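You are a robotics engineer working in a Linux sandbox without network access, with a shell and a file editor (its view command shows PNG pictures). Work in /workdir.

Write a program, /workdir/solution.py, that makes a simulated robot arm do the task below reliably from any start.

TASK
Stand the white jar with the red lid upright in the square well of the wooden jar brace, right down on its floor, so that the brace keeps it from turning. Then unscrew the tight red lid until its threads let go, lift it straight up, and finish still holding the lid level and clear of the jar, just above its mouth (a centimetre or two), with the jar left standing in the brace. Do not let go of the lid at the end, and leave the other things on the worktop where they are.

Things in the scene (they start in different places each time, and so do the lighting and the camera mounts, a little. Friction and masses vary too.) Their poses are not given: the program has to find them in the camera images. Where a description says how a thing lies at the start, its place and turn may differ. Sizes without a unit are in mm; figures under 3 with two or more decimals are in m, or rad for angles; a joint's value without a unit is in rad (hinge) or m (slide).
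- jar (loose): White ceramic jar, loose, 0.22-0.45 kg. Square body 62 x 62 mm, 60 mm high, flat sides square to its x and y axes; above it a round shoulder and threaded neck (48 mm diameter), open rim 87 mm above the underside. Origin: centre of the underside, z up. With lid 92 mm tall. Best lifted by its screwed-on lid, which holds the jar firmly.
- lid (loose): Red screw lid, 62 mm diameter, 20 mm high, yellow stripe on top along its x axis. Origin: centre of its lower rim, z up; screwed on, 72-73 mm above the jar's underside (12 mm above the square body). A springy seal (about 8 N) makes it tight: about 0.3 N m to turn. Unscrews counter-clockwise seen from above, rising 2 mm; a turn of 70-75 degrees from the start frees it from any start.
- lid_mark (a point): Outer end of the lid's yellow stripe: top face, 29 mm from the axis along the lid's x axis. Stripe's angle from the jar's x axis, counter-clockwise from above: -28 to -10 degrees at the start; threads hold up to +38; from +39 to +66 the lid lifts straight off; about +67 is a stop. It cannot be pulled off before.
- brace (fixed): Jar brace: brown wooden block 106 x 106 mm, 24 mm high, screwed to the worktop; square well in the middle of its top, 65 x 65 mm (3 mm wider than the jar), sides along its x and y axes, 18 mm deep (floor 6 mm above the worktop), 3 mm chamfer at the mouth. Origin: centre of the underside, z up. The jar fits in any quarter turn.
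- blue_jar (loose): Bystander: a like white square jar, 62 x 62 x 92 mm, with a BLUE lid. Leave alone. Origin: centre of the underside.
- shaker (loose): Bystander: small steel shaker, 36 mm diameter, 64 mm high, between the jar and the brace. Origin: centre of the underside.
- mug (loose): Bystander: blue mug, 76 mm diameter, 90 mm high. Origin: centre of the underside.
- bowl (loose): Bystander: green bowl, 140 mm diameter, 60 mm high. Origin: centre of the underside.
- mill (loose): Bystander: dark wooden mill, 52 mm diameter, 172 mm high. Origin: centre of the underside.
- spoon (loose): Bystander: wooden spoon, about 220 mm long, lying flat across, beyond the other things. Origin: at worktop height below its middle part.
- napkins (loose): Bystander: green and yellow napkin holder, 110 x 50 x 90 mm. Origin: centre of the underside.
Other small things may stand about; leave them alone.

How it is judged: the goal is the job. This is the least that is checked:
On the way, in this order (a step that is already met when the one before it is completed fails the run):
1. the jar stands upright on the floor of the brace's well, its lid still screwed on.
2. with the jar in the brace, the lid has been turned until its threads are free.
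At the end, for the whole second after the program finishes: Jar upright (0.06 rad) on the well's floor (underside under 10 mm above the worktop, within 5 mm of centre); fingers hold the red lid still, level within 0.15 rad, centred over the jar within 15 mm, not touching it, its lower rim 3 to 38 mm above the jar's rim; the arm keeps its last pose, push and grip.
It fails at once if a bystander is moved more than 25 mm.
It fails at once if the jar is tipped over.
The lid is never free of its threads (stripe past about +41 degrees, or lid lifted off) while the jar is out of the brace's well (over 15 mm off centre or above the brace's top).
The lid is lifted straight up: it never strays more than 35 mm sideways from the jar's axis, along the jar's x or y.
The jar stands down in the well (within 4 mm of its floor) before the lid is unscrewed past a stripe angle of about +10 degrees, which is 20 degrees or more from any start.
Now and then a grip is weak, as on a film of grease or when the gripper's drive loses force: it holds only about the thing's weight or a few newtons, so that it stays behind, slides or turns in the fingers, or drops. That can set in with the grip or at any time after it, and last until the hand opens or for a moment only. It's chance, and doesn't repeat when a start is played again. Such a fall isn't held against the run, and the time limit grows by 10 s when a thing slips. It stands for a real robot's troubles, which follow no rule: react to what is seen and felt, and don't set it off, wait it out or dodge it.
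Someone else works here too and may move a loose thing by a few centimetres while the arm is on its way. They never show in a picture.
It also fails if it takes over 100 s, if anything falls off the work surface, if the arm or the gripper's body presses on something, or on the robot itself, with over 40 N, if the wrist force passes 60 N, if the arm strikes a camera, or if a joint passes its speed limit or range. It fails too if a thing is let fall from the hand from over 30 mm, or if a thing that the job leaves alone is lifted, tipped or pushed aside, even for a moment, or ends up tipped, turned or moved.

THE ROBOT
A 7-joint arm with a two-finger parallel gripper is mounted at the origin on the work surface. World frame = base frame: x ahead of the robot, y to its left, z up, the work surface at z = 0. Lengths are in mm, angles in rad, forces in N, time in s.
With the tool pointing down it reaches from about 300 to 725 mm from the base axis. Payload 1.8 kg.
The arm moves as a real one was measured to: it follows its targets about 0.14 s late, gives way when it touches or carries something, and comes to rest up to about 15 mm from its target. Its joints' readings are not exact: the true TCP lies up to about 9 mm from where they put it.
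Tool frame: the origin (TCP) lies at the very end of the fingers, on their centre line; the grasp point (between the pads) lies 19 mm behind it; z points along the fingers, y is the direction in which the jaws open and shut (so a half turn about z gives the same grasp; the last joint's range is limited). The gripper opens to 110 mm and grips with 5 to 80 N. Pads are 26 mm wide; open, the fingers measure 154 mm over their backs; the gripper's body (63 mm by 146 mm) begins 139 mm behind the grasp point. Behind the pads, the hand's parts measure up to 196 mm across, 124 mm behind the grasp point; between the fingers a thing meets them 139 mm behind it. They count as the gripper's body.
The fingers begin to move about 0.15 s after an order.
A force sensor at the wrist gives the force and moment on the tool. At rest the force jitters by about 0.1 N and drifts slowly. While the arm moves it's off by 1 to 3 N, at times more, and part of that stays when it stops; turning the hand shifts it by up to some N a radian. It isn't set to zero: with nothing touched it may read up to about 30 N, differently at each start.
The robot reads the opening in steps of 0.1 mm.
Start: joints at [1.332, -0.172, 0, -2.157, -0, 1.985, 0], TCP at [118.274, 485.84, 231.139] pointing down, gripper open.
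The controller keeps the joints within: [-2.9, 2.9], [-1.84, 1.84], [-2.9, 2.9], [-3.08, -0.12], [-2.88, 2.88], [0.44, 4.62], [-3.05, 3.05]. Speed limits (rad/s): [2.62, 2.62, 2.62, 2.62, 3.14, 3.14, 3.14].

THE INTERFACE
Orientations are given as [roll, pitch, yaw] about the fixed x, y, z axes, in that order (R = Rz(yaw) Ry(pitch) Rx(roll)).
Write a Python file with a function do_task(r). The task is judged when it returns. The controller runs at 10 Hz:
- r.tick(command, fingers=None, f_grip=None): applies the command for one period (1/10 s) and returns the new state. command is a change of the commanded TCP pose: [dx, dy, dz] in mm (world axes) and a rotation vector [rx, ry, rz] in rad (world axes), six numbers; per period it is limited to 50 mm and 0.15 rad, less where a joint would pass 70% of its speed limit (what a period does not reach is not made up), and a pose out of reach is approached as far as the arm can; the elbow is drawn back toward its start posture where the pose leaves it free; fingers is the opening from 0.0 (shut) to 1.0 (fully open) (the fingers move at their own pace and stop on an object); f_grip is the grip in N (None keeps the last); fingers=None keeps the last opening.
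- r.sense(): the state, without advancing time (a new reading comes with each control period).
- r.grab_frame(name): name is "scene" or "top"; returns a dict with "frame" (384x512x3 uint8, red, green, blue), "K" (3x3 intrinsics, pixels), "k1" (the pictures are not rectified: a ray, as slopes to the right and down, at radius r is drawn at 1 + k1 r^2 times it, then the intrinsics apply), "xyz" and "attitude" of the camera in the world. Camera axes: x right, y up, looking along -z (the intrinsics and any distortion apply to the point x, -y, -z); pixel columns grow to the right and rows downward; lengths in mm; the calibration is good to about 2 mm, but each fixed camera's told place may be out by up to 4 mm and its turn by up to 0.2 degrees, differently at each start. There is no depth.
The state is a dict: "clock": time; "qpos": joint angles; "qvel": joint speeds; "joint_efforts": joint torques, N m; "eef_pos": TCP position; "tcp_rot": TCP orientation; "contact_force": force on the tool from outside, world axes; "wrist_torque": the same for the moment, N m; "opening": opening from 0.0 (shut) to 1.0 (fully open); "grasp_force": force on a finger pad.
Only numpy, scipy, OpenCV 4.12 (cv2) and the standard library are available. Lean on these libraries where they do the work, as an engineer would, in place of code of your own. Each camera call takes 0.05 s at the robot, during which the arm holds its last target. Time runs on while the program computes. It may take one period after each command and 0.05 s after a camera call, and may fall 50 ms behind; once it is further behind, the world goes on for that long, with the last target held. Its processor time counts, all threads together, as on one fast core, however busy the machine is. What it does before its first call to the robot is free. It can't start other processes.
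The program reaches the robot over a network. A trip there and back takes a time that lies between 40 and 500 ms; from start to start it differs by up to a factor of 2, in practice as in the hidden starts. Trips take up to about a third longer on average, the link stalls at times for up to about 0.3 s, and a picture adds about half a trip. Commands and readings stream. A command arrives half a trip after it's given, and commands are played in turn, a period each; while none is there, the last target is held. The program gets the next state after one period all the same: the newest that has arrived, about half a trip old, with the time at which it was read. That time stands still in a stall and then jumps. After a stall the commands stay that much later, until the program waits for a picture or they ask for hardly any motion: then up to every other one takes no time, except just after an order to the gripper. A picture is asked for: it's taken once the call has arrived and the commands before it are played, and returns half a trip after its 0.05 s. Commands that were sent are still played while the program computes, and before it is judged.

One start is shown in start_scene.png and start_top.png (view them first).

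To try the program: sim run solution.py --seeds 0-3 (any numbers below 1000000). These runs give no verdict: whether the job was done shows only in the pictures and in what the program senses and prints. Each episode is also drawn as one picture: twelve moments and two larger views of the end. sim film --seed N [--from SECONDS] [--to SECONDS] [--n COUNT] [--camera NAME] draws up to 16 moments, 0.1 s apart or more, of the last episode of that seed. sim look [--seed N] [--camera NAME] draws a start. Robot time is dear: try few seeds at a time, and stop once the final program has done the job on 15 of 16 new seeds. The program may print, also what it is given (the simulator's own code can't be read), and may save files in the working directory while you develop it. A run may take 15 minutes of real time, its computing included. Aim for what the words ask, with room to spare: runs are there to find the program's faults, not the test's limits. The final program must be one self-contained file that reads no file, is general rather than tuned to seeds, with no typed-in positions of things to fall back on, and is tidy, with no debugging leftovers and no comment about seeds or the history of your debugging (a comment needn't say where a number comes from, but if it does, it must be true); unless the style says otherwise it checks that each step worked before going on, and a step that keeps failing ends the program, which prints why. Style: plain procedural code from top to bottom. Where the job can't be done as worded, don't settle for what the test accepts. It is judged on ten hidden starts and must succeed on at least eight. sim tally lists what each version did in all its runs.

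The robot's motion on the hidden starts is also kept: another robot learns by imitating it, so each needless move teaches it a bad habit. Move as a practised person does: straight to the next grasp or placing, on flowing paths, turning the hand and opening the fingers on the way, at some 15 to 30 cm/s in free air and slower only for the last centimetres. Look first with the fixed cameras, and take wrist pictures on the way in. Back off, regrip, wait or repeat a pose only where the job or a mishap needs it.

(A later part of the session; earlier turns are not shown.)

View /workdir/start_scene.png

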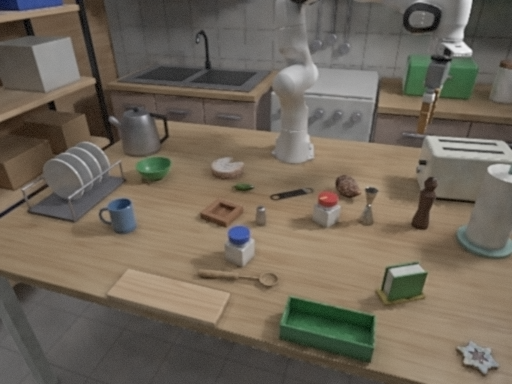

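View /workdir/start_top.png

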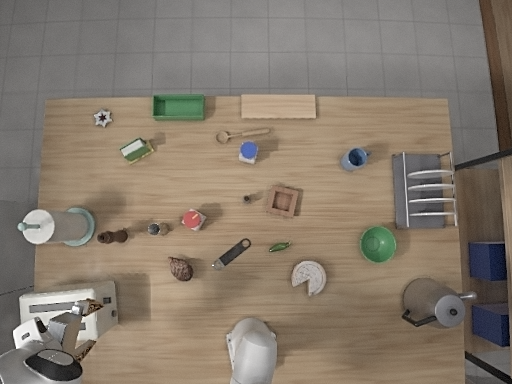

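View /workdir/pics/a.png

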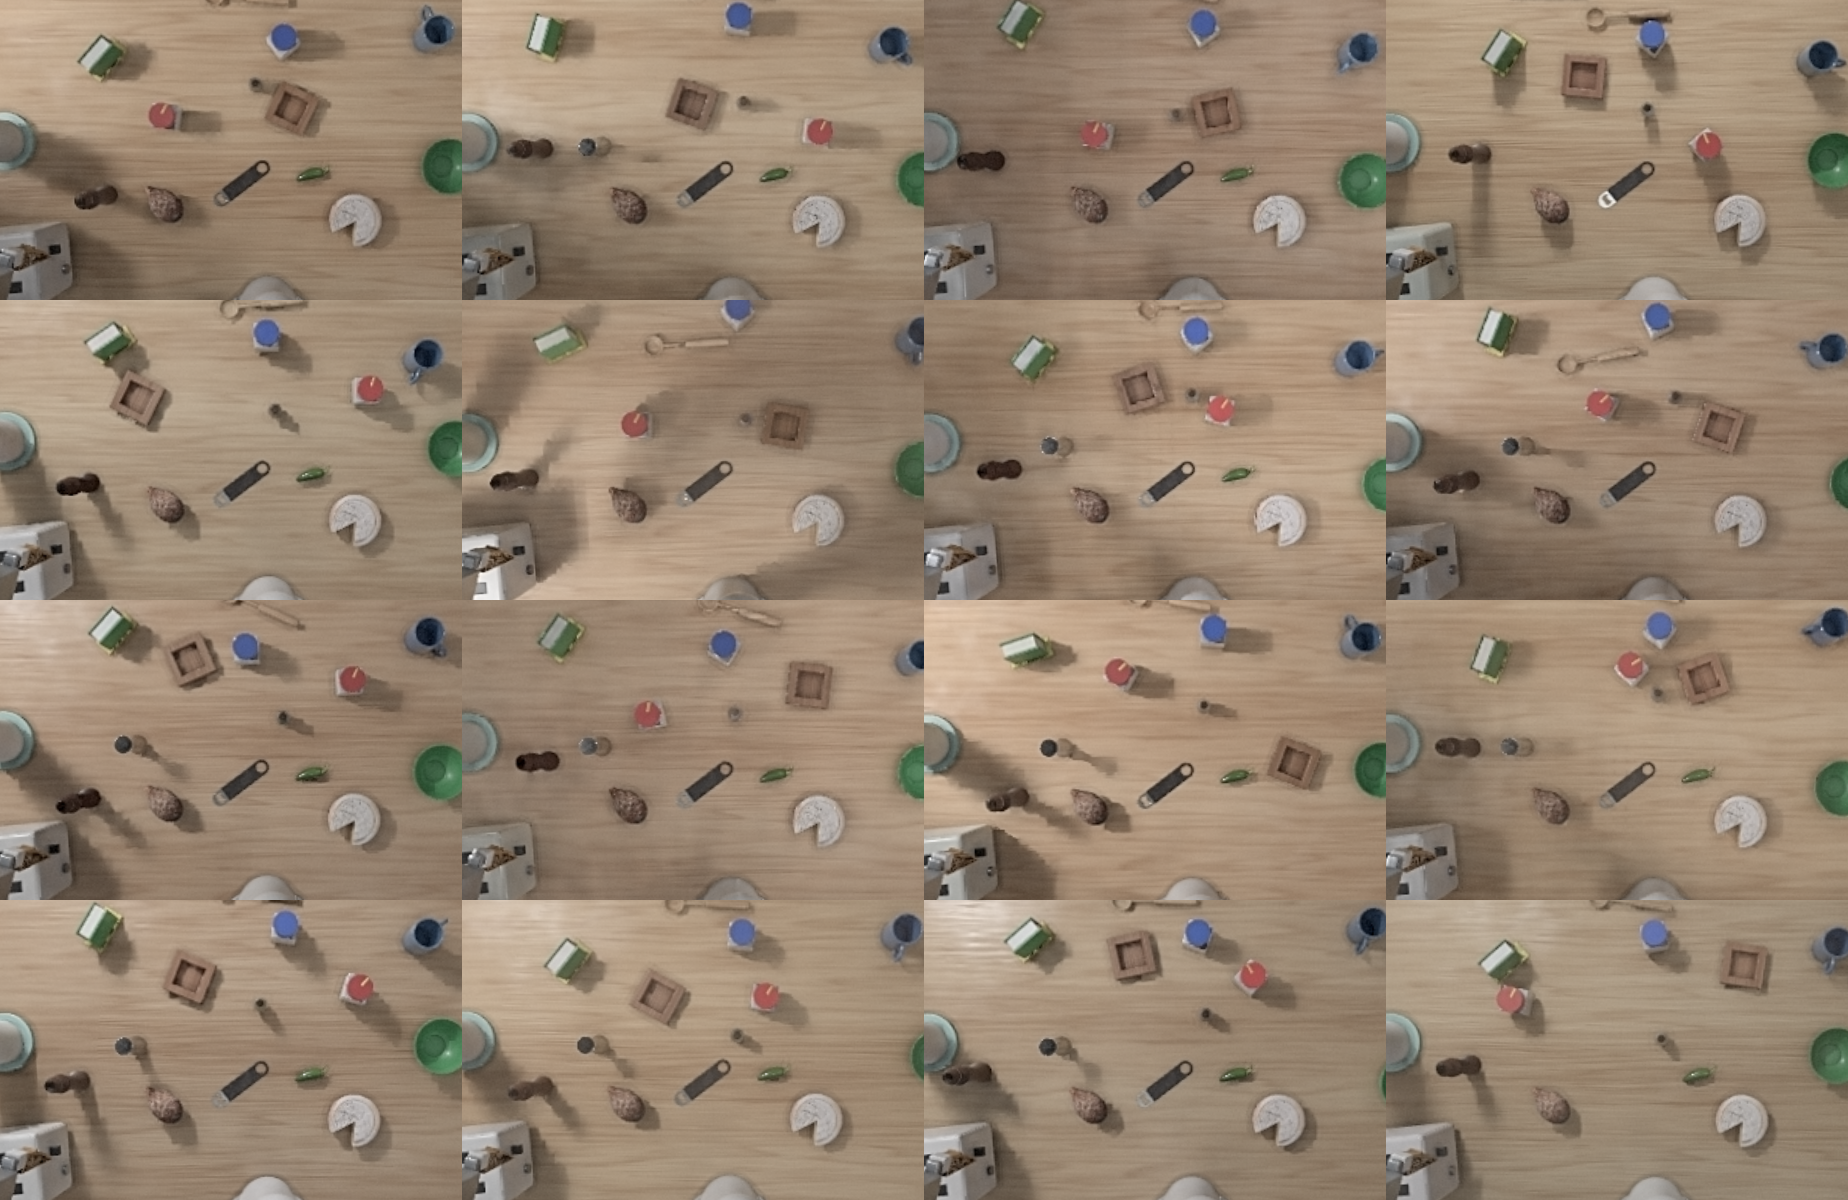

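```bash
cd /workdir; cat > exp_body.py <<'E'

import pickle,os
LOG=[];PICS=[]
def do_task(r):
    try: go(r)
    finally: pickle.dump((LOG,PICS),open('/workdir/d/exp.pkl','wb'))
def go(r):
    top,sc=look(r,'top'),look(r,'scene')
    l=find_lid(top,(400,0),480,92); b0=find_brace(top)
    st=stripe_angle(top,np.r_[l,0,0])
    jt,_=fit(top,jar_faces,np.r_[l,0,st+.33]); bt,_=fit(top,brace_faces,b0)
    js,_=fit(sc,jar_faces,jt); bs,_=fit(sc,brace_faces,bt)
    print(jt,js,bt,bs)
    s=r.sense(); cmd=np.r_[s['eef_pos'],s['tcp_rot'][2]]
    def cur(): s=r.sense(); return np.r_[s['eef_pos'],s['tcp_rot'][2]]
    def tick(p,tag,**k):
        d=p-cmd; cmd[:]=p
        s=r.tick([d[0],d[1],d[2],0,0,d[3]],**k); LOG.append((tag,p.copy(),s)); return s
    def move(p,n,tag,hold=0,**k):
        a=cmd.copy()
        for i in range(1,n+1):
            u=i/n; tick(a+(p-a)*(3*u*u-2*u**3),tag,**k)
        for i in range(hold): tick(cmd.copy(),tag+'h')
    def pic(tag):
        PICS.append((tag,look(r,'scene'),look(r,'top'),r.sense()))
    def fix(p,tag):
        for k in range(2): move(cmd+(p-cur()),2,tag,7)
    yaw=.2
    g=np.r_[(jt[:2]*2+js[:2])/3,72,yaw]
    move(g+[0,0,150,0],24,'app',fingers=.9); move(g+[0,0,40,0],8,'dn',10); fix(g+[0,0,40,0],'fix'); pic('pre')
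    move(cmd-[0,0,40,0],6,'dn2',8); pic('open')
    move(cmd.copy(),12,'close',fingers=0,f_grip=50); pic('closed')
    g0=cur()
    move(cmd+[0,0,90,0],8,'lift',8)
    h=g0+np.r_[bt[:2]-jt[:2],90,wrap(bt[3]-js[3],QUARTER)]
    move(h,16,'carry'); h[2]=g0[2]+36; move(h,6,'lower',10); fix(h,'fix'); pic('hover')
    j,e=fit(PICS[-1][1],jar_faces,np.r_[bs[:2],cur()[2]-g0[2],bs[3]]); print(j,e,bs)
    h[[0,1,3]]+=(bs-j)[[0,1,3]]; fix(h,'fix2');pic('hover2')
    f0=r.sense()['contact_force']
    for i in range(40):
        s=tick(cmd-[0,0,1.5,0],'ins')
        if s['contact_force'][2]-f0[2]>12: break
    move(cmd.copy(),6,'insh'); pic('seated'); print(cur()-g0)
    if cur()[2]-g0[2]>10: return
    move(cmd+[0,0,3,np.radians(76)],20,'turn',8); pic('turned')
    move(cmd+[0,0,35,0],20,'up',8); pic('end')
E
cat vision.py exp_body.py > exp.py; sim run exp.py --seeds 1; cat > lg.py <<'E'
import pickle,numpy as np,sys
L,P=pickle.load(open(sys.argv[1],'rb'))
f0=L[0][2]['contact_force'];t0=L[0][2]['wrist_torque']
F=lambda a,f:' '.join(f%x for x in a)
for tag,c,s in L:
    if len(sys.argv)>2 and not any(tag.startswith(t) for t in sys.argv[2:]): continue
    p=np.r_[s['eef_pos'],s['tcp_rot'][2]]; sc=np.array([1,1,1,57.3])
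    print('%-6s %5.2f'%(tag[:6],s['clock']),F(p*sc,'%6.1f'),'|',F((c[:4]-p)*sc,'%5.1f'),'|',F([(s['tcp_rot'][0]%(2*np.pi)-np.pi)*57.3,s['tcp_rot'][1]*57.3],'%4.1f'),'|',F(s['contact_force']-f0,'%5.1f'),'|',F(s['wrist_torque']-t0,'%5.2f'),'| %.1f %.0f'%(s['opening']*110,s['grasp_force']))
E
python3 lg.py d/exp.pkl
```

```text
seed 1: ran (31.07 s, 0.42 s of it while the program computed)
  peaks (forces smoothed over 0.04 s; joint_speed as a share of its limit): {'wrist_N': 11.06, 'joint_speed': 0.31}
  printed:
    [ 410.52995454 -128.97874141    0.            0.72091125] [ 418.10252471 -131.62718079    0.            0.6899188 ] [588.11461928 183.08016923   0.           1.47510076] [598.41800982 180.67440568   0.           1.47651157]
    [599.18318857 180.21347265  34.61765278   1.5412748 ] 0.17684445276326735 [598.41800982 180.67440568   0.           1.47651157]
    [175.38800517 312.92546488  23.18011535   0.71600777]
seed 1 drawn, picture: /workdir/pics/film_17_1.png
1 run
app     1.43  119.0  485.9  231.1   76.2 |   1.5  -3.1  -0.0  -0.3 |  0.0 -0.0 |   0.0   0.0   0.0 |  0.00  0.00  0.00 | 110.0 0
app     1.52  119.0  485.9  231.1   76.2 |   5.8 -12.1  -0.2  -1.3 |  0.0 -0.0 |  -0.2   0.1  -0.1 |  0.00  0.01 -0.01 | 110.0 0
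app     1.62  119.0  485.9  231.1   76.2 |  12.6 -26.5  -0.4  -2.8 |  0.0 -0.0 |  -0.1  -0.1   0.1 | -0.01  0.00  0.00 | 110.0 0
app     1.72  119.0  485.9  231.1   76.2 |  21.8 -45.6  -0.7  -4.8 |  0.0 -0.0 |   0.0  -0.0   0.1 |  0.00 -0.00 -0.00 | 110.0 0
app     1.82  119.3  485.8  231.1   76.2 |  32.7 -68.9  -1.0  -7.2 |  0.0 -0.0 |  -0.3   0.3   0.3 |  0.01  0.03  0.01 | 110.0 0
app     1.90  120.2  485.1  230.6   76.1 |  44.7 -95.4  -0.9 -10.0 |  0.0  0.1 |  -0.2   0.5   0.9 |  0.04  0.06 -0.00 | 103.0 0
app     2.01  123.8  481.2  228.2   75.6 |  55.6 -122.0   1.0 -12.6 |  0.1  0.4 |  -0.5   0.9  -0.3 |  0.13  0.07  0.01 | 99.4 0
app     2.08  128.3  475.0  226.1   74.8 |  66.9 -148.8   2.7 -15.4 |  0.2  0.6 |   0.4   2.4  -0.1 |  0.17  0.07  0.01 | 99.1 0
app     2.22  140.6  455.9  223.8   72.5 |  71.4 -164.8   4.4 -16.7 |  0.5  1.0 |   0.8   1.5  -1.7 |  0.18  0.03 -0.00 | 99.0 0
app     2.30  151.0  438.6  223.8   70.5 |  78.6 -184.3   3.9 -18.6 |  0.6  1.1 |   1.3   1.8   0.1 |  0.18  0.01  0.00 | 99.0 0
app     2.40  165.6  412.4  224.8   67.8 |  82.1 -196.0   2.3 -19.9 |  0.6  1.3 |   0.2  -0.4   2.0 |  0.15 -0.01 -0.01 | 99.0 0
app     2.52  184.5  376.2  226.5   64.1 |  81.5 -198.2   0.1 -20.3 |  0.5  1.4 |  -0.7   1.4   2.5 |  0.13 -0.04 -0.01 | 99.0 0
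app     2.62  203.0  338.5  227.6   60.4 |  81.3 -198.9  -1.6 -20.6 |  0.5  1.5 |   0.7   0.8   1.9 |  0.02 -0.11 -0.00 | 99.0 0
app     2.70  215.2  312.4  228.0   57.8 |  87.3 -210.6  -2.6 -21.9 |  0.5  1.5 |   0.1  -1.8   1.8 |  0.08 -0.05 -0.01 | 99.0 0
app     2.77  227.0  286.0  228.1   55.0 |  93.0 -221.0  -3.2 -23.1 |  0.5  1.5 |  -1.3   0.4   2.3 |  0.11  0.00 -0.01 | 99.0 0
app     2.86  240.9  255.2  227.8   51.7 |  95.9 -225.4  -3.4 -23.4 |  0.3  1.5 |   0.8   1.2  -1.1 |  0.12 -0.01 -0.02 | 99.0 0
app     3.02  269.2  193.8  226.7   44.7 |  83.4 -197.1  -2.8 -20.0 |  0.2  1.3 |  -0.5  -0.3  -1.2 |  0.09 -0.05 -0.02 | 99.0 0
app     3.12  287.1  154.6  226.0   40.6 |  80.0 -188.3  -2.6 -19.0 |  0.3  1.0 |   0.8  -1.2   0.5 |  0.06 -0.05 -0.02 | 99.0 0
app     3.23  305.9  112.8  225.3   36.3 |  74.2 -173.7  -2.3 -17.6 |  0.4  0.6 |   1.8   0.2  -1.3 |  0.00 -0.06 -0.03 | 99.0 0
app     3.32  318.5   77.9  223.2   32.8 |  72.8 -162.2  -0.6 -16.5 |  0.5  0.5 |  -0.1  -0.4  -1.8 | -0.02 -0.14 -0.02 | 99.0 0
app     3.42  331.1   40.4  221.4   28.9 |  69.3 -143.8   1.0 -14.6 |  0.8  0.1 |   1.9   0.1   0.2 | -0.03 -0.02 -0.03 | 99.0 0
app     3.52  343.0    9.5  221.8   25.4 |  64.3 -127.3   0.4 -12.7 |  1.2 -0.7 |  -4.6  -0.1  -1.0 | -0.06  0.03 -0.03 | 99.0 0
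app     3.62  354.4  -16.5  222.9   22.4 |  57.2 -110.3  -0.9 -10.7 |  1.5 -1.3 |  -0.3  -1.0  -1.9 | -0.08  0.03 -0.03 | 99.0 0
app     3.71  366.1  -41.3  223.7   19.8 |  47.0 -88.6  -1.7  -8.3 |  1.5 -1.6 |  -1.0  -0.7  -0.4 | -0.06  0.03 -0.03 | 99.0 0
dn      3.79  376.3  -63.2  223.8   17.6 |  36.7 -66.7  -6.5  -6.2 |  1.2 -1.6 |   0.8  -0.3   0.2 | -0.08  0.01 -0.03 | 99.0 0
dn      3.92  389.4  -92.5  222.8   15.0 |  23.6 -37.4 -18.0  -3.5 |  0.4 -1.2 |  -2.5  -0.2  -1.9 | -0.11 -0.01 -0.03 | 99.0 0
dn      4.03  397.7 -110.1  221.5   13.3 |  15.4 -19.8 -34.3  -1.8 |  0.1 -0.8 |  -1.9  -0.4  -0.7 | -0.08 -0.03 -0.03 | 99.0 0
dn      4.12  403.2 -120.3  220.3   12.2 |   9.9  -9.6 -53.3  -0.8 | -0.0 -0.5 |  -0.6  -1.0   0.0 | -0.04 -0.05 -0.03 | 99.0 0
dn      4.21  406.2 -125.5  219.2   11.7 |   6.9  -4.4 -72.4  -0.2 | -0.1 -0.2 |  -0.0  -1.2   0.1 | -0.04 -0.06 -0.03 | 99.0 0
dn      4.31  408.4 -128.1  216.7   11.4 |   4.6  -1.8 -87.5   0.0 | -0.1 -0.1 |  -0.4  -0.4  -0.1 |  0.04  0.03 -0.03 | 99.0 0
dn      4.40  410.7 -128.8  212.7   11.3 |   2.4  -1.0 -95.9   0.1 | -0.2 -0.1 |  -1.0   0.2   2.2 |  0.05 -0.00 -0.02 | 99.0 0
dn      4.51  413.7 -129.0  201.6   11.3 |  -0.6  -0.9 -89.6   0.1 | -0.3 -0.3 |  -0.6   0.6   2.0 |  0.06 -0.03 -0.03 | 99.0 0
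dnh     4.62  415.0 -128.7  182.7   11.3 |  -1.9  -1.2 -70.7   0.1 | -0.4 -0.4 |   0.1   0.1   1.2 |  0.07 -0.03 -0.03 | 99.0 0
dnh     4.72  414.4 -128.3  159.8   11.4 |  -1.4  -1.6 -47.8   0.1 | -0.4 -0.3 |  -0.1  -0.5   1.0 |  0.08 -0.01 -0.03 | 99.0 0
dnh     4.81  413.3 -128.1  142.5   11.3 |  -0.3  -1.8 -30.5   0.1 | -0.3 -0.1 |  -0.9   0.0  -0.1 |  0.07 -0.01 -0.02 | 99.0 0
dnh     4.92  411.6 -128.2  124.1   11.3 |   1.5  -1.7 -12.1   0.1 | -0.3  0.2 |  -1.2   0.3  -1.7 |  0.08 -0.02 -0.02 | 99.0 0
dnh     5.00  410.5 -128.5  114.9   11.3 |   2.6  -1.3  -2.9   0.2 | -0.3  0.5 |  -1.5  -0.6  -0.5 |  0.08 -0.03 -0.03 | 99.0 0
dnh     5.11  410.0 -129.1  110.1   11.3 |   3.0  -0.8   1.9   0.2 | -0.4  0.8 |  -0.5  -0.0  -0.6 |  0.07 -0.05 -0.02 | 99.0 0
dnh     5.21  410.3 -129.1  110.0   11.3 |   2.8  -0.7   2.0   0.2 | -0.4  0.8 |  -0.8   0.2   0.3 |  0.10 -0.01 -0.03 | 99.0 0
dnh     5.31  410.6 -129.3  110.7   11.3 |   2.4  -0.6   1.3   0.2 | -0.4  0.7 |  -1.0   0.1   0.0 |  0.09 -0.03 -0.03 | 99.0 0
dnh     5.41  410.8 -129.4  111.4   11.3 |   2.2  -0.4   0.6   0.2 | -0.4  0.6 |  -0.9  -0.3  -0.2 |  0.08 -0.06 -0.02 | 99.0 0
dnh     5.53  411.0 -129.5  112.2   11.3 |   2.0  -0.4  -0.2   0.2 | -0.4  0.6 |  -0.6  -0.1   0.1 |  0.08 -0.04 -0.02 | 99.0 0
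fix     5.62  411.2 -129.5  112.7   11.3 |   2.8  -0.6  -0.8   0.3 | -0.4  0.5 |  -0.9   0.2  -0.0 |  0.08 -0.04 -0.02 | 99.0 0
fix     5.70  411.4 -129.5  113.2   11.3 |   3.7  -0.8  -1.4   0.4 | -0.4  0.5 |  -0.9  -0.1  -0.3 |  0.08 -0.03 -0.02 | 99.0 0
fixh    5.82  411.6 -129.4  113.8   11.3 |   3.5  -0.8  -2.0   0.4 | -0.5  0.4 |  -1.0  -0.0  -0.3 |  0.08 -0.03 -0.03 | 99.0 0
fixh    5.88  411.7 -129.4  114.1   11.3 |   3.4  -0.8  -2.3   0.4 | -0.5  0.4 |  -1.0   0.0  -0.2 |  0.09 -0.02 -0.02 | 99.0 0
fixh    6.01  411.8 -129.4  114.5   11.3 |   3.3  -0.8  -2.7   0.4 | -0.5  0.3 |  -1.0   0.0  -0.0 |  0.07 -0.02 -0.02 | 99.0 0
fixh    6.11  411.7 -129.3  114.5   11.3 |   3.3  -1.0  -2.6   0.3 | -0.4  0.4 |  -1.0   0.2   0.1 |  0.08 -0.03 -0.03 | 99.0 0
fixh    6.20  411.7 -129.1  114.2   11.4 |   3.4  -1.2  -2.3   0.3 | -0.4  0.4 |  -1.0   0.3   0.1 |  0.09 -0.03 -0.03 | 99.0 0
fixh    6.32  411.7 -129.0  113.7   11.5 |   3.4  -1.3  -1.9   0.2 | -0.4  0.4 |  -1.1  -0.1  -0.4 |  0.07 -0.03 -0.02 | 99.0 0
fixh    6.41  411.7 -129.0  113.5   11.5 |   3.4  -1.3  -1.6   0.2 | -0.4  0.4 |  -1.0   0.0   0.0 |  0.08 -0.03 -0.02 | 99.0 0
fix     6.52  411.6 -129.0  113.4   11.5 |   4.1  -1.7  -2.3   0.2 | -0.4  0.5 |  -1.1  -0.1  -0.1 |  0.08 -0.03 -0.02 | 99.0 0
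fix     6.62  411.6 -129.0  113.4   11.5 |   4.8  -2.1  -3.0   0.2 | -0.4  0.5 |  -1.0  -0.0  -0.1 |  0.08 -0.04 -0.03 | 99.0 0
fixh    6.72  411.6 -129.1  113.4   11.5 |   4.8  -2.1  -3.1   0.2 | -0.4  0.5 |  -0.9  -0.1  -0.1 |  0.08 -0.03 -0.02 | 99.0 0
fixh    6.80  411.6 -129.1  113.5   11.5 |   4.8  -2.1  -3.1   0.2 | -0.4  0.5 |  -1.0   0.1  -0.4 |  0.07 -0.03 -0.02 | 99.0 0
fixh    6.90  411.6 -129.1  113.5   11.5 |   4.8  -2.0  -3.2   0.2 | -0.4  0.5 |  -1.0   0.1  -0.1 |  0.08 -0.03 -0.02 | 99.0 0
fixh    6.98  411.8 -129.2  113.4   11.5 |   4.6  -1.9  -3.1   0.2 | -0.4  0.4 |  -0.9   0.0  -0.2 |  0.08 -0.03 -0.02 | 99.0 0
fixh    7.12  412.3 -129.5  112.6   11.5 |   4.2  -1.6  -2.3   0.2 | -0.4  0.4 |  -0.9   0.3   0.4 |  0.08 -0.04 -0.03 | 99.0 0
fixh    7.22  412.3 -129.7  112.0   11.5 |   4.1  -1.4  -1.6   0.2 | -0.4  0.4 |  -0.8   0.2  -0.1 |  0.08 -0.04 -0.02 | 99.0 0
fixh    7.26  412.3 -129.8  111.7   11.5 |   4.1  -1.3  -1.4   0.2 | -0.4  0.5 |  -0.9  -0.2  -0.2 |  0.07 -0.03 -0.03 | 99.0 0
dn2     8.62  412.2 -130.0  111.6   11.5 |   4.2  -1.1  -4.2   0.2 | -0.5  0.5 |  -0.5  -0.4   0.2 |  0.09 -0.04 -0.03 | 99.0 0
dn2     8.73  412.2 -130.0  111.6   11.5 |   4.2  -1.1 -11.6   0.2 | -0.5  0.5 |  -0.6  -0.1   0.1 |  0.08 -0.04 -0.03 | 99.0 0
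dn2     8.80  412.3 -130.0  111.6   11.5 |   4.2  -1.1 -21.3   0.2 | -0.5  0.5 |  -0.9  -0.1  -0.1 |  0.07 -0.03 -0.03 | 99.0 0
dn2     8.91  412.2 -130.0  111.6   11.5 |   4.2  -1.1 -30.9   0.2 | -0.5  0.5 |  -0.8  -0.1   0.0 |  0.08 -0.04 -0.03 | 99.0 0
dn2     9.03  412.7 -130.0  111.3   11.5 |   3.8  -1.1 -38.0   0.2 | -0.5  0.5 |  -0.6  -0.4   0.0 |  0.08 -0.04 -0.03 | 99.0 0
dn2     9.13  413.7 -130.3  109.8   11.5 |   2.8  -0.9 -39.4   0.2 | -0.5  0.4 |  -1.1   0.1   0.8 |  0.08 -0.03 -0.02 | 99.0 0
dn2h    9.23  415.1 -130.6  105.4   11.5 |   1.3  -0.6 -35.0   0.2 | -0.5  0.2 |  -0.3   0.0   1.4 |  0.07 -0.04 -0.02 | 99.0 0
dn2h    9.33  415.8 -130.7   97.3   11.5 |   0.6  -0.5 -26.9   0.2 | -0.6  0.2 |  -0.9  -0.4   0.8 |  0.07 -0.04 -0.02 | 99.0 0
dn2h    9.43  415.6 -130.6   88.0   11.5 |   0.9  -0.6 -17.7   0.2 | -0.5  0.2 |  -1.0   0.5  -0.0 |  0.08 -0.03 -0.03 | 99.0 0
dn2h    9.51  414.9 -130.5   80.0   11.5 |   1.5  -0.7  -9.6   0.2 | -0.5  0.4 |  -1.2  -0.1  -0.8 |  0.08 -0.02 -0.03 | 99.0 0
dn2h    9.63  414.1 -130.5   71.9   11.5 |   2.4  -0.6  -1.6   0.2 | -0.4  0.7 |  -1.0  -0.1  -0.7 |  0.07 -0.03 -0.03 | 99.0 0
dn2h    9.73  413.9 -130.5   69.7   11.5 |   2.5  -0.6   0.7   0.2 | -0.4  0.8 |  -0.6  -0.0  -0.2 |  0.07 -0.05 -0.02 | 99.0 0
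dn2h    9.82  414.0 -130.6   69.6   11.5 |   2.4  -0.5   0.8   0.2 | -0.4  0.8 |  -0.8   0.1   0.1 |  0.08 -0.05 -0.03 | 99.0 0
dn2h    9.88  414.1 -130.6   69.6   11.5 |   2.3  -0.5   0.7   0.2 | -0.4  0.8 |  -0.7   0.1   0.3 |  0.07 -0.05 -0.03 | 99.0 0
close  11.29  414.2 -130.8   69.9   11.5 |   2.3  -0.3   0.5   0.2 | -0.4  0.8 |  -0.5  -0.1   0.2 |  0.08 -0.05 -0.02 | 99.0 0
close  11.39  414.2 -130.8   69.9   11.5 |   2.3  -0.3   0.5   0.2 | -0.4  0.8 |  -0.6   0.0   0.0 |  0.07 -0.04 -0.02 | 99.0 0
close  11.47  414.2 -130.8   69.9   11.5 |   2.3  -0.3   0.5   0.2 | -0.4  0.8 |  -0.9  -0.1   0.1 |  0.08 -0.05 -0.03 | 99.0 0
close  11.59  414.2 -130.8   69.9   11.5 |   2.2  -0.3   0.5   0.2 | -0.4  0.8 |  -0.9  -0.2   0.1 |  0.07 -0.05 -0.03 | 99.0 0
close  11.68  414.2 -130.8   69.9   11.5 |   2.2  -0.4   0.5   0.2 | -0.4  0.8 |  -0.7  -0.2  -0.0 |  0.08 -0.05 -0.02 | 99.0 0
close  11.78  414.2 -130.7   69.9   11.5 |   2.2  -0.4   0.5   0.2 | -0.4  0.7 |  -0.7  -0.1  -0.1 |  0.08 -0.05 -0.03 | 79.2 0
close  11.90  414.8 -131.2   70.0   11.4 |   1.7   0.1   0.4   0.2 | -0.4  0.6 |  -0.2   0.2  -1.0 |  0.25 -0.25 -0.03 | 58.4 50
close  11.97  414.8 -131.1   70.0   11.4 |   1.6   0.0   0.3   0.2 | -0.4  0.6 |  -0.1  -0.6  -1.1 |  0.05 -0.17 -0.03 | 58.4 50
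close  12.07  414.9 -131.1   70.0   11.5 |   1.6  -0.0   0.3   0.2 | -0.4  0.6 |  -0.4  -0.6  -1.4 |  0.08 -0.11 -0.04 | 58.4 50
close  12.19  414.9 -131.1   70.1   11.4 |   1.6  -0.0   0.3   0.2 | -0.5  0.6 |  -0.6  -0.3  -1.5 |  0.09 -0.06 -0.04 | 58.4 50
close  12.30  414.9 -131.1   70.1   11.4 |   1.6  -0.0   0.3   0.2 | -0.5  0.6 |  -0.6  -0.1  -1.6 |  0.08 -0.07 -0.04 | 58.4 50
close  12.38  414.9 -131.1   70.1   11.4 |   1.6  -0.0   0.3   0.2 | -0.5  0.6 |  -0.5  -0.4  -1.7 |  0.08 -0.08 -0.03 | 58.4 50
lift   13.69  414.8 -131.1   70.1   11.4 |   1.6  -0.0   4.1   0.2 | -0.5  0.6 |  -0.4  -0.3  -1.7 |  0.07 -0.10 -0.04 | 58.4 50
lift   13.77  414.8 -131.1   70.1   11.4 |   1.6  -0.0  14.3   0.2 | -0.5  0.6 |  -0.5  -0.3  -1.7 |  0.07 -0.10 -0.04 | 58.4 50
lift   13.85  414.8 -131.1   70.1   11.4 |   1.6  -0.0  28.8   0.2 | -0.5  0.6 |  -0.5  -0.3  -1.8 |  0.08 -0.10 -0.03 | 58.4 50
lift   13.97  414.8 -131.1   70.1   11.4 |   1.6  -0.0  45.3   0.2 | -0.5  0.6 |  -0.2  -0.6  -1.6 |  0.07 -0.10 -0.03 | 58.4 50
lift   14.07  414.8 -131.1   70.1   11.4 |   1.6  -0.0  61.8   0.2 | -0.5  0.6 |  -0.4  -0.1  -1.7 |  0.09 -0.10 -0.04 | 58.4 50
lift   14.14  414.8 -131.1   70.1   11.4 |   1.6  -0.0  76.2   0.2 | -0.5  0.6 |  -0.8  -0.2  -2.0 |  0.13 -0.09 -0.03 | 58.4 50
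lift   14.28  413.0 -130.6   72.2   11.5 |   3.5  -0.5  84.2   0.2 | -0.3  1.1 |  -1.2   0.0  -5.5 |  0.11 -0.06 -0.03 | 58.4 50
lift   14.38  411.7 -130.3   79.2   11.5 |   4.8  -0.8  81.2   0.2 | -0.0  1.6 |  -1.5  -0.0  -5.3 |  0.10 -0.05 -0.02 | 58.4 50
lifth  14.46  412.1 -130.4   90.4   11.5 |   4.4  -0.7  69.9   0.2 |  0.1  1.8 |  -1.2   1.8  -6.3 |  0.08 -0.11 -0.03 | 58.4 50
lifth  14.59  414.3 -131.1  113.4   11.4 |   2.1   0.0  46.9   0.2 | -0.0  1.6 |  -0.9   0.2  -4.8 |  0.07 -0.13 -0.02 | 58.4 50
lifth  14.68  415.7 -131.5  127.6   11.4 |   0.7   0.4  32.8   0.3 | -0.2  1.2 |  -0.3  -0.4  -3.7 |  0.05 -0.18 -0.02 | 58.4 50
lifth  14.76  415.8 -131.5  136.3   11.4 |   0.6   0.4  24.1   0.3 | -0.2  1.0 |   0.1   0.4  -3.8 |  0.06 -0.10 -0.02 | 58.4 50
lifth  14.86  415.3 -131.4  143.9   11.4 |   1.2   0.3  16.5   0.3 | -0.3  0.9 |  -0.7  -0.1  -2.7 |  0.08 -0.06 -0.02 | 58.4 50
lifth  14.97  414.8 -131.3  147.0   11.4 |   1.7   0.2  13.4   0.3 | -0.4  0.9 |  -0.8  -0.1  -3.8 |  0.09 -0.06 -0.03 | 58.4 50
lifth  15.07  414.4 -131.3  147.0   11.4 |   2.0   0.1  13.4   0.3 | -0.3  0.9 |  -0.6  -0.0  -4.6 |  0.08 -0.08 -0.02 | 58.4 50
lifth  15.19  414.2 -131.3  146.9   11.4 |   2.3   0.1  13.4   0.3 | -0.3  1.0 |  -0.9  -0.3  -4.7 |  0.09 -0.08 -0.03 | 58.4 50
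carry  15.28  414.1 -131.3  146.9   11.4 |   4.3   3.6  13.4   0.8 | -0.3  1.0 |  -1.0  -0.0  -4.7 |  0.09 -0.07 -0.02 | 58.4 50
carry  15.39  414.1 -131.3  147.0   11.4 |   9.9  13.6  13.4   2.2 | -0.3  1.0 |  -0.8  -0.3  -4.6 |  0.09 -0.08 -0.03 | 58.4 50
carry  15.45  414.1 -131.3  147.0   11.4 |  18.6  28.9  13.4   4.4 | -0.3  1.0 |  -0.7  -0.4  -4.6 |  0.08 -0.08 -0.03 | 58.4 50
carry  15.53  414.1 -131.3  147.0   11.4 |  29.8  48.9  13.3   7.3 | -0.3  1.0 |  -0.8  -0.1  -4.7 |  0.08 -0.08 -0.02 | 58.4 50
carry  15.68  414.2 -131.1  147.0   11.4 |  43.1  72.4  13.3  10.6 | -0.3  1.0 |  -1.1  -0.4  -4.7 |  0.02 -0.06 -0.02 | 58.4 50
carry  15.78  414.8 -129.3  147.0   11.8 |  57.4  96.9  13.3  14.0 | -0.3  1.0 |  -1.1  -0.9  -5.4 | -0.08 -0.02 -0.02 | 58.4 50
carry  15.86  415.9 -125.6  147.1   12.5 |  72.1 121.4  13.2  17.4 | -0.3  1.0 |  -1.8  -1.4  -4.8 | -0.11 -0.01 -0.02 | 58.4 50
carry  15.97  420.1 -114.7  148.0   14.2 |  84.3 139.6  12.2  19.8 | -0.4  0.9 |  -1.4  -2.5  -4.5 | -0.17  0.09 -0.03 | 58.4 50
carry  16.06  426.0 -102.1  149.5   16.1 |  94.9 156.1  10.7  22.1 | -0.6  0.8 |  -2.3  -3.3  -6.5 | -0.16  0.10 -0.04 | 58.4 50
carry  16.18  439.6  -75.6  152.0   19.9 |  97.2 157.8   8.2  22.4 | -0.8  0.5 |  -3.2   0.3  -4.3 | -0.06  0.08 -0.03 | 58.4 50
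carry  16.29  454.6  -47.6  153.4   23.7 |  97.0 156.2   6.8  22.3 | -1.0  0.4 |  -0.5   0.4  -3.8 |  0.02  0.05 -0.03 | 58.4 50
carry  16.35  463.6  -31.5  153.8   26.0 | 101.4 163.6   6.4  23.4 | -1.0  0.4 |  -2.3  -0.8  -4.2 |  0.08  0.05 -0.03 | 58.4 50
carry  16.49  486.8    9.6  153.8   31.8 |  89.4 142.5   6.3  20.6 | -1.1  0.2 |  -1.7  -0.7  -5.1 |  0.07  0.01 -0.02 | 58.4 50
carry  16.58  501.9   37.3  153.4   35.5 |  82.9 130.2   6.7  19.0 | -1.0  0.1 |  -1.4  -0.3  -5.6 |  0.09 -0.01 -0.02 | 58.4 50
carry  16.69  519.0   70.1  152.8   39.8 |  71.5 107.3   7.3  16.1 | -0.6 -0.1 |   1.3  -0.3  -4.3 |  0.08 -0.02 -0.02 | 58.4 50
carry  16.77  531.3   94.7  152.3   42.9 |  61.1  86.2   7.8  13.5 | -0.2 -0.3 |   0.1   0.3  -4.4 |  0.14 -0.02 -0.02 | 58.4 50
lower  16.82  538.3  108.5  152.1   44.7 |  54.1  72.4   4.0  11.7 |  0.0 -0.4 |   0.1   1.9  -6.3 |  0.16 -0.03 -0.01 | 58.4 50
lower  16.96  555.6  140.3  151.1   49.1 |  36.8  40.7  -5.1   7.4 |  0.3 -0.5 |   1.0   0.3  -2.1 |  0.15 -0.08 -0.01 | 58.4 50
lower  17.09  569.7  164.3  149.8   52.4 |  22.7  16.7 -16.7   4.0 |  0.5 -0.5 |   0.2   1.1  -4.9 |  0.17 -0.11 -0.02 | 58.4 50
lower  17.18  577.1  175.7  148.7   54.0 |  15.3   5.2 -28.7   2.4 |  0.6 -0.5 |   0.8   1.7  -5.2 |  0.17 -0.15 -0.01 | 58.4 50
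lower  17.28  582.4  183.2  147.4   55.0 |  10.0  -2.3 -37.3   1.5 |  0.7 -0.5 |   0.9   0.4  -4.7 |  0.15 -0.15 -0.01 | 58.4 50
lower  17.36  584.5  185.5  145.7   55.3 |   7.9  -4.5 -39.6   1.1 |  0.8 -0.5 |   0.7   0.2  -4.8 |  0.15 -0.19 -0.02 | 58.4 50
lowerh 17.48  584.1  184.1  139.9   55.5 |   8.3  -3.2 -33.8   1.0 |  1.1 -0.1 |  -0.1  -0.1  -4.3 | -0.07  0.04 -0.01 | 58.4 50
lowerh 17.56  584.6  182.9  134.4   55.5 |   7.8  -2.0 -28.3   1.0 |  1.2  0.1 |  -0.0   0.4  -4.3 | -0.08 -0.02 -0.01 | 58.4 50
lowerh 17.68  587.0  182.2  120.8   55.4 |   5.4  -1.3 -14.7   1.0 |  1.2  0.1 |  -0.8  -0.1  -3.4 | -0.06 -0.14 -0.01 | 58.4 50
lowerh 17.78  587.5  182.3  108.0   55.4 |   4.9  -1.3  -1.9   1.0 |  1.3  0.1 |   0.0  -0.2  -5.2 | -0.05 -0.14 -0.02 | 58.4 50
lowerh 17.88  587.0  182.5   98.5   55.5 |   5.4  -1.6   7.6   1.0 |  1.4  0.3 |   0.5  -0.1  -5.2 | -0.03 -0.11 -0.01 | 58.4 50
lowerh 17.98  587.4  182.9   94.8   55.5 |   5.0  -1.9  11.3   0.9 |  1.4  0.3 |  -2.9  -0.5   0.8 | -0.03  1.01 -0.01 | 58.4 50
lowerh 18.05  587.6  183.1   95.1   55.5 |   4.8  -2.1  11.0   0.9 |  1.3  0.3 |  -0.5   0.0  -2.2 | -0.08  0.04 -0.02 | 58.4 50
lowerh 18.19  587.6  183.0   95.0   55.6 |   4.8  -2.1  11.1   0.8 |  1.2  0.4 |  -0.9   0.1  -0.7 |  0.09  0.28 -0.05 | 58.4 50
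lowerh 18.28  587.6  183.1   95.0   55.6 |   4.8  -2.1  11.1   0.8 |  1.2  0.4 |  -1.2   0.2  -0.5 |  0.15  0.37 -0.07 | 58.4 50
lowerh 18.32  587.6  183.1   95.0   55.6 |   4.8  -2.1  11.1   0.8 |  1.1  0.5 |  -1.3   0.3  -0.6 |  0.18  0.41 -0.07 | 58.4 50
fix    18.48  587.6  183.1   95.0   55.7 |   7.2  -3.2  16.7   1.2 |  1.0  0.5 |  -1.8   0.4  -0.5 |  0.27  0.55 -0.09 | 58.4 50
fix    18.59  587.6  183.1   95.0   55.7 |   9.6  -4.2  22.2   1.5 |  1.0  0.6 |  -1.9   0.7  -0.5 |  0.33  0.58 -0.09 | 58.4 50
fixh   18.67  587.6  183.1   95.0   55.7 |   9.6  -4.2  22.2   1.5 |  0.9  0.6 |  -1.8   0.6  -0.6 |  0.37  0.62 -0.09 | 58.4 50
fixh   18.79  587.6  183.1   95.0   55.8 |   9.6  -4.2  22.2   1.5 |  0.8  0.7 |  -2.0   0.8  -0.5 |  0.43  0.65 -0.08 | 58.4 50
fixh   18.88  587.7  183.0   95.1   55.9 |   9.5  -4.2  22.1   1.4 |  0.8  0.7 |  -1.5   0.9  -2.0 |  0.45  0.47 -0.05 | 58.4 50
fixh   18.98  588.7  182.0   95.5   56.1 |   8.6  -3.1  21.6   1.1 |  0.7  0.7 |  -0.5   0.9  -5.0 |  0.11 -0.05 -0.02 | 58.4 50
fixh   19.06  591.1  179.8   96.9   56.4 |   6.2  -0.9  20.3   0.9 |  0.5  0.6 |  -0.8  -0.2  -5.2 |  0.02 -0.04 -0.01 | 58.4 50
fixh   19.18  595.1  176.8   99.5   56.5 |   2.1   2.1  17.7   0.7 |  0.2  0.4 |  -0.7  -0.8  -4.5 | -0.04 -0.12 -0.01 | 58.4 50
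fixh   19.28  596.6  175.7  100.5   56.6 |   0.6   3.2  16.6   0.7 |  0.1  0.4 |   0.3  -0.3  -4.7 | -0.03 -0.09 -0.02 | 58.4 50
fix    19.38  596.8  175.6  100.7   56.6 |  -1.7   5.9  19.3   0.6 |  0.0  0.4 |  -0.1  -0.4  -4.6 |  0.00 -0.06 -0.02 | 58.4 50
fix    19.49  596.4  176.1  100.6   56.7 |  -3.4   8.1  22.1   0.4 |  0.0  0.5 |  -0.1  -0.1  -4.6 |  0.04 -0.02 -0.02 | 58.4 50
fixh   19.58  596.3  176.3  100.5   56.7 |  -3.3   7.8  22.2   0.4 | -0.0  0.5 |  -0.2  -0.2  -4.6 |  0.05 -0.03 -0.01 | 58.4 50
fixh   19.66  596.3  176.4  100.5   56.7 |  -3.3   7.8  22.2   0.4 | -0.0  0.6 |  -0.5  -0.2  -4.5 |  0.05 -0.03 -0.02 | 58.4 50
fixh   19.79  596.3  176.2  100.4   56.8 |  -3.3   7.9  22.3   0.4 | -0.1  0.6 |   0.0  -0.6  -4.9 | -0.01 -0.05 -0.02 | 58.4 50
fixh   19.88  595.9  176.9  100.7   56.8 |  -2.9   7.2  22.0   0.3 | -0.1  0.7 |   0.2  -0.5  -4.8 | -0.01 -0.06 -0.02 | 58.4 50
fixh   19.98  595.0  178.6  101.7   57.0 |  -2.0   5.5  21.0   0.1 | -0.1  0.7 |  -0.6  -0.2  -4.7 |  0.04 -0.03 -0.03 | 58.4 50
fixh   20.03  594.5  179.8  102.6   57.1 |  -1.5   4.3  20.1  -0.0 | -0.1  0.7 |  -0.6   0.0  -4.6 |  0.08 -0.01 -0.01 | 58.4 50
fixh   20.19  593.8  181.6  104.5   57.3 |  -0.8   2.5  18.2  -0.2 | -0.1  0.7 |  -0.5   0.3  -4.4 |  0.08 -0.02 -0.01 | 58.4 50
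fix2   21.52  594.1  180.4  104.7   57.1 |  -2.3   4.2  18.7  -2.1 | -0.2  0.8 |  -0.1  -0.2  -4.6 |  0.06 -0.04 -0.02 | 58.4 50
fix2   21.63  594.1  180.4  104.7   57.1 |  -3.5   4.7  19.4  -4.3 | -0.2  0.8 |   0.1  -0.3  -4.4 |  0.05 -0.04 -0.02 | 58.4 50
fix2h  21.72  594.1  180.4  104.7   57.1 |  -3.5   4.7  19.4  -4.3 | -0.2  0.8 |  -0.1  -0.3  -4.8 |  0.05 -0.03 -0.02 | 58.4 50
fix2h  21.82  594.1  180.4  104.7   57.1 |  -3.5   4.7  19.4  -4.3 | -0.2  0.8 |   0.1  -0.2  -4.4 |  0.05 -0.04 -0.02 | 58.4 50
fix2h  21.93  593.9  180.7  104.7   56.8 |  -3.4   4.4  19.4  -4.0 | -0.1  0.7 |  -0.1  -0.0  -4.9 |  0.08 -0.03 -0.02 | 58.4 50
fix2h  22.03  593.8  180.8  104.9   55.9 |  -3.2   4.3  19.3  -3.2 | -0.1  0.7 |  -0.1  -0.0  -5.1 |  0.03 -0.05 -0.01 | 58.4 50
fix2h  22.12  593.6  181.0  105.2   54.9 |  -3.0   4.2  18.9  -2.1 | -0.1  0.7 |   0.1   0.2  -4.9 |  0.02 -0.04 -0.02 | 58.4 50
fix2h  22.18  593.4  181.2  105.6   54.5 |  -2.9   3.9  18.5  -1.7 | -0.1  0.7 |  -0.2   0.2  -4.7 |  0.05 -0.04 -0.02 | 58.4 50
fix2h  22.33  593.2  181.8  106.2   54.1 |  -2.7   3.3  17.9  -1.3 | -0.1  0.7 |  -0.2  -0.1  -4.2 |  0.06 -0.04 -0.01 | 58.4 50
fix2   22.38  593.2  181.9  106.3   54.1 |  -3.4   3.0  17.8  -2.0 | -0.1  0.7 |  -0.3  -0.4  -4.4 |  0.06 -0.03 -0.02 | 58.4 50
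fix2   22.54  593.2  181.7  106.3   54.0 |  -4.2   3.0  17.7  -2.6 | -0.1  0.7 |  -0.2   0.1  -4.4 |  0.05 -0.03 -0.02 | 58.4 50
fix2h  22.63  593.3  181.5  106.3   53.9 |  -4.3   3.2  17.7  -2.5 | -0.1  0.7 |  -0.3  -0.3  -4.4 |  0.04 -0.04 -0.01 | 58.4 50
fix2h  22.73  593.3  181.5  106.3   53.9 |  -4.3   3.3  17.7  -2.5 | -0.1  0.7 |  -0.3  -0.3  -4.6 |  0.05 -0.03 -0.02 | 58.4 50
fix2h  22.82  593.3  181.5  106.3   53.8 |  -4.3   3.2  17.7  -2.4 | -0.1  0.7 |  -0.0  -0.1  -4.5 |  0.05 -0.04 -0.02 | 58.4 50
fix2h  22.92  593.3  181.5  106.2   53.4 |  -4.3   3.2  17.8  -2.0 | -0.1  0.7 |   0.1  -0.0  -4.5 |  0.05 -0.04 -0.01 | 58.4 50
fix2h  23.03  593.2  181.5  106.3   52.9 |  -4.2   3.2  17.7  -1.5 | -0.1  0.7 |  -0.2   0.0  -4.8 |  0.05 -0.04 -0.01 | 58.4 50
fix2h  23.12  593.2  181.6  106.4   52.7 |  -4.2   3.1  17.6  -1.3 | -0.1  0.7 |  -0.4   0.0  -4.7 |  0.06 -0.04 -0.01 | 58.4 50
fix2h  23.19  593.1  181.6  106.4   52.7 |  -4.1   3.1  17.6  -1.3 | -0.1  0.7 |  -0.1   0.0  -4.5 |  0.06 -0.03 -0.01 | 58.4 50
ins    24.50  593.2  181.5  106.5   52.6 |  -4.2   3.2  16.0  -1.2 | -0.1  0.7 |  -0.1   0.1  -4.6 |  0.05 -0.04 -0.02 | 58.4 50
ins    24.63  593.2  181.5  106.5   52.6 |  -4.2   3.2  14.5  -1.2 | -0.1  0.7 |  -0.1   0.1  -4.3 |  0.05 -0.04 -0.01 | 58.4 50
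ins    24.73  593.2  181.5  106.5   52.6 |  -4.2   3.2  13.0  -1.2 | -0.1  0.7 |  -0.1   0.1  -4.4 |  0.05 -0.04 -0.01 | 58.4 50
ins    24.82  593.2  181.5  106.5   52.6 |  -4.2   3.2  11.5  -1.2 | -0.1  0.7 |  -0.1   0.1  -4.6 |  0.05 -0.04 -0.01 | 58.4 50
ins    24.93  593.2  181.5  106.5   52.6 |  -4.2   3.2  10.0  -1.2 | -0.1  0.7 |  -0.3   0.1  -4.6 |  0.05 -0.04 -0.02 | 58.4 50
ins    25.04  593.2  181.5  106.5   52.6 |  -4.2   3.2   8.5  -1.2 | -0.1  0.7 |  -0.3   0.0  -4.3 |  0.05 -0.04 -0.02 | 58.4 50
ins    25.15  593.2  181.5  106.5   52.6 |  -4.2   3.2   7.0  -1.1 | -0.1  0.7 |  -0.2  -0.1  -4.5 |  0.05 -0.04 -0.01 | 58.4 50
ins    25.21  593.1  181.5  106.4   52.6 |  -4.2   3.2   5.6  -1.1 | -0.1  0.7 |  -0.1  -0.0  -4.3 |  0.06 -0.05 -0.02 | 58.4 50
ins    25.35  592.6  181.3  105.9   52.5 |  -3.6   3.4   4.6  -1.1 | -0.1  0.8 |  -0.2  -0.2  -4.6 |  0.07 -0.05 -0.02 | 58.4 50
ins    25.43  591.9  181.1  105.2   52.5 |  -2.9   3.6   3.7  -1.1 | -0.1  0.8 |  -0.2  -0.2  -4.0 |  0.06 -0.06 -0.02 | 58.4 50
ins    25.55  590.6  180.7  104.1   52.5 |  -1.6   4.0   3.4  -1.1 |  0.0  1.0 |   0.0  -0.4  -5.2 |  0.05 -0.06 -0.02 | 58.4 50
ins    25.64  589.6  180.4  103.1   52.5 |  -0.6   4.4   2.9  -1.1 |  0.1  1.1 |   0.0  -0.4  -4.5 |  0.06 -0.06 -0.01 | 58.4 50
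ins    25.74  588.5  180.0  102.1   52.5 |   0.5   4.7   2.3  -1.1 |  0.2  1.2 |  -0.1  -0.5  -4.8 |  0.06 -0.06 -0.02 | 58.4 50
ins    25.81  588.1  179.9  101.5   52.5 |   0.9   4.8   1.5  -1.1 |  0.2  1.2 |  -0.3   0.2  -4.5 |  0.06 -0.06 -0.01 | 58.4 50
ins    25.94  587.5  179.7  100.2   52.5 |   1.5   5.0   1.3  -1.1 |  0.2  1.2 |  -0.0  -0.1  -4.2 |  0.07 -0.07 -0.02 | 58.4 50
ins    26.05  587.2  179.6   99.1   52.5 |   1.8   5.1   0.9  -1.1 |  0.2  1.2 |   0.5  -0.2  -4.2 |  0.07 -0.08 -0.02 | 58.4 50
ins    26.13  586.9  179.5   98.2   52.5 |   2.1   5.2   0.3  -1.1 |  0.2  1.2 |  -0.4  -0.3  -4.8 |  0.06 -0.07 -0.02 | 58.4 50
ins    26.21  586.6  179.5   97.3   52.5 |   2.4   5.3  -0.4  -1.1 |  0.2  1.1 |   0.3   0.1  -4.7 |  0.06 -0.07 -0.02 | 58.4 50
ins    26.29  586.5  179.4   96.3   52.5 |   2.5   5.3  -0.8  -1.1 |  0.2  1.1 |  -0.0  -0.1  -4.6 |  0.06 -0.07 -0.02 | 58.4 50
ins    26.38  586.5  179.4   95.1   52.5 |   2.5   5.3  -1.1  -1.1 |  0.1  1.1 |  -0.8  -0.1  -0.6 |  0.06  0.06 -0.02 | 58.4 50
ins    26.53  586.7  179.6   95.1   52.5 |   2.3   5.1  -2.6  -1.1 |  0.1  1.1 |  -1.0  -0.5  -1.9 |  0.01  0.20 -0.00 | 58.4 50
ins    26.63  586.7  179.7   95.0   52.5 |   2.3   5.1  -4.0  -1.1 |  0.1  1.1 |  -1.0  -0.3  -1.0 |  0.01  0.24 -0.01 | 58.4 50
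ins    26.73  586.8  179.7   95.0   52.5 |   2.2   5.0  -5.5  -1.1 |  0.1  1.0 |  -1.2  -0.5   0.1 | -0.02  0.34 -0.01 | 58.4 50
ins    26.80  586.9  179.8   94.9   52.5 |   2.1   4.9  -6.9  -1.1 |  0.1  1.0 |  -1.4  -0.7   0.7 | -0.03  0.39 -0.00 | 58.4 50
ins    26.93  587.0  179.9   94.8   52.5 |   2.0   4.8  -8.3  -1.1 |  0.1  1.0 |  -1.3  -0.5   1.9 | -0.06  0.49 -0.00 | 58.4 50
ins    27.04  587.2  180.0   94.8   52.5 |   1.8   4.7  -9.8  -1.1 |  0.1  1.0 |  -1.5  -0.5   2.8 | -0.06  0.57 -0.00 | 58.4 50
ins    27.12  587.3  180.0   94.7   52.5 |   1.7   4.7 -11.2  -1.1 |  0.1  0.9 |  -1.5  -0.5   3.1 | -0.08  0.61  0.01 | 58.4 50
ins    27.24  587.3  180.1   94.6   52.5 |   1.7   4.6 -12.6  -1.1 |  0.0  0.9 |  -1.6  -0.4   3.8 | -0.09  0.64  0.00 | 58.4 50
ins    27.29  587.4  180.1   94.6   52.5 |   1.6   4.6 -14.1  -1.1 |  0.0  0.9 |  -1.6  -0.5   3.8 | -0.10  0.66 -0.01 | 58.4 50
ins    27.43  587.8  180.3   94.4   52.5 |   1.2   4.4 -15.5  -1.1 | -0.0  0.8 |  -1.9  -0.5   4.9 | -0.12  0.72 -0.00 | 58.4 50
ins    27.52  588.0  180.5   94.3   52.5 |   1.0   4.3 -16.9  -1.1 | -0.0  0.8 |  -1.9  -0.8   5.8 | -0.13  0.75 -0.00 | 58.4 50
ins    27.62  588.3  180.6   94.2   52.5 |   0.7   4.1 -18.2  -1.1 | -0.1  0.7 |  -1.8  -0.4   6.6 | -0.14  0.77 -0.01 | 58.4 50
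ins    27.74  588.7  180.8   94.0   52.5 |   0.3   3.9 -19.5  -1.1 | -0.1  0.7 |  -2.2  -0.6   7.5 | -0.14  0.79 -0.01 | 58.4 50
insh   27.82  588.9  181.0   93.9   52.5 |   0.1   3.7 -19.4  -1.1 | -0.2  0.6 |  -2.4  -0.3   8.1 | -0.15  0.80 -0.01 | 58.4 50
insh   27.93  589.3  181.2   93.7   52.5 |  -0.3   3.5 -19.2  -1.1 | -0.2  0.5 |  -1.9  -0.3   8.4 | -0.14  0.80 -0.02 | 58.4 50
insh   28.02  589.6  181.4   93.5   52.5 |  -0.6   3.3 -19.0  -1.1 | -0.3  0.5 |  -2.0  -0.1   8.7 | -0.13  0.81 -0.02 | 58.4 50
insh   28.12  589.9  181.6   93.3   52.5 |  -0.9   3.1 -18.8  -1.1 | -0.3  0.4 |  -2.0  -0.4  10.1 | -0.14  0.89 -0.02 | 58.4 50
insh   28.21  590.1  181.7   93.3   52.5 |  -1.1   3.0 -18.8  -1.1 | -0.3  0.3 |  -2.1  -0.3  10.6 | -0.17  0.95 -0.02 | 58.4 50
insh   28.34  590.2  181.8   93.3   52.5 |  -1.2   2.9 -18.8  -1.1 | -0.3  0.3 |  -2.2  -0.5  10.7 | -0.19  0.99 -0.02 | 58.4 50
```

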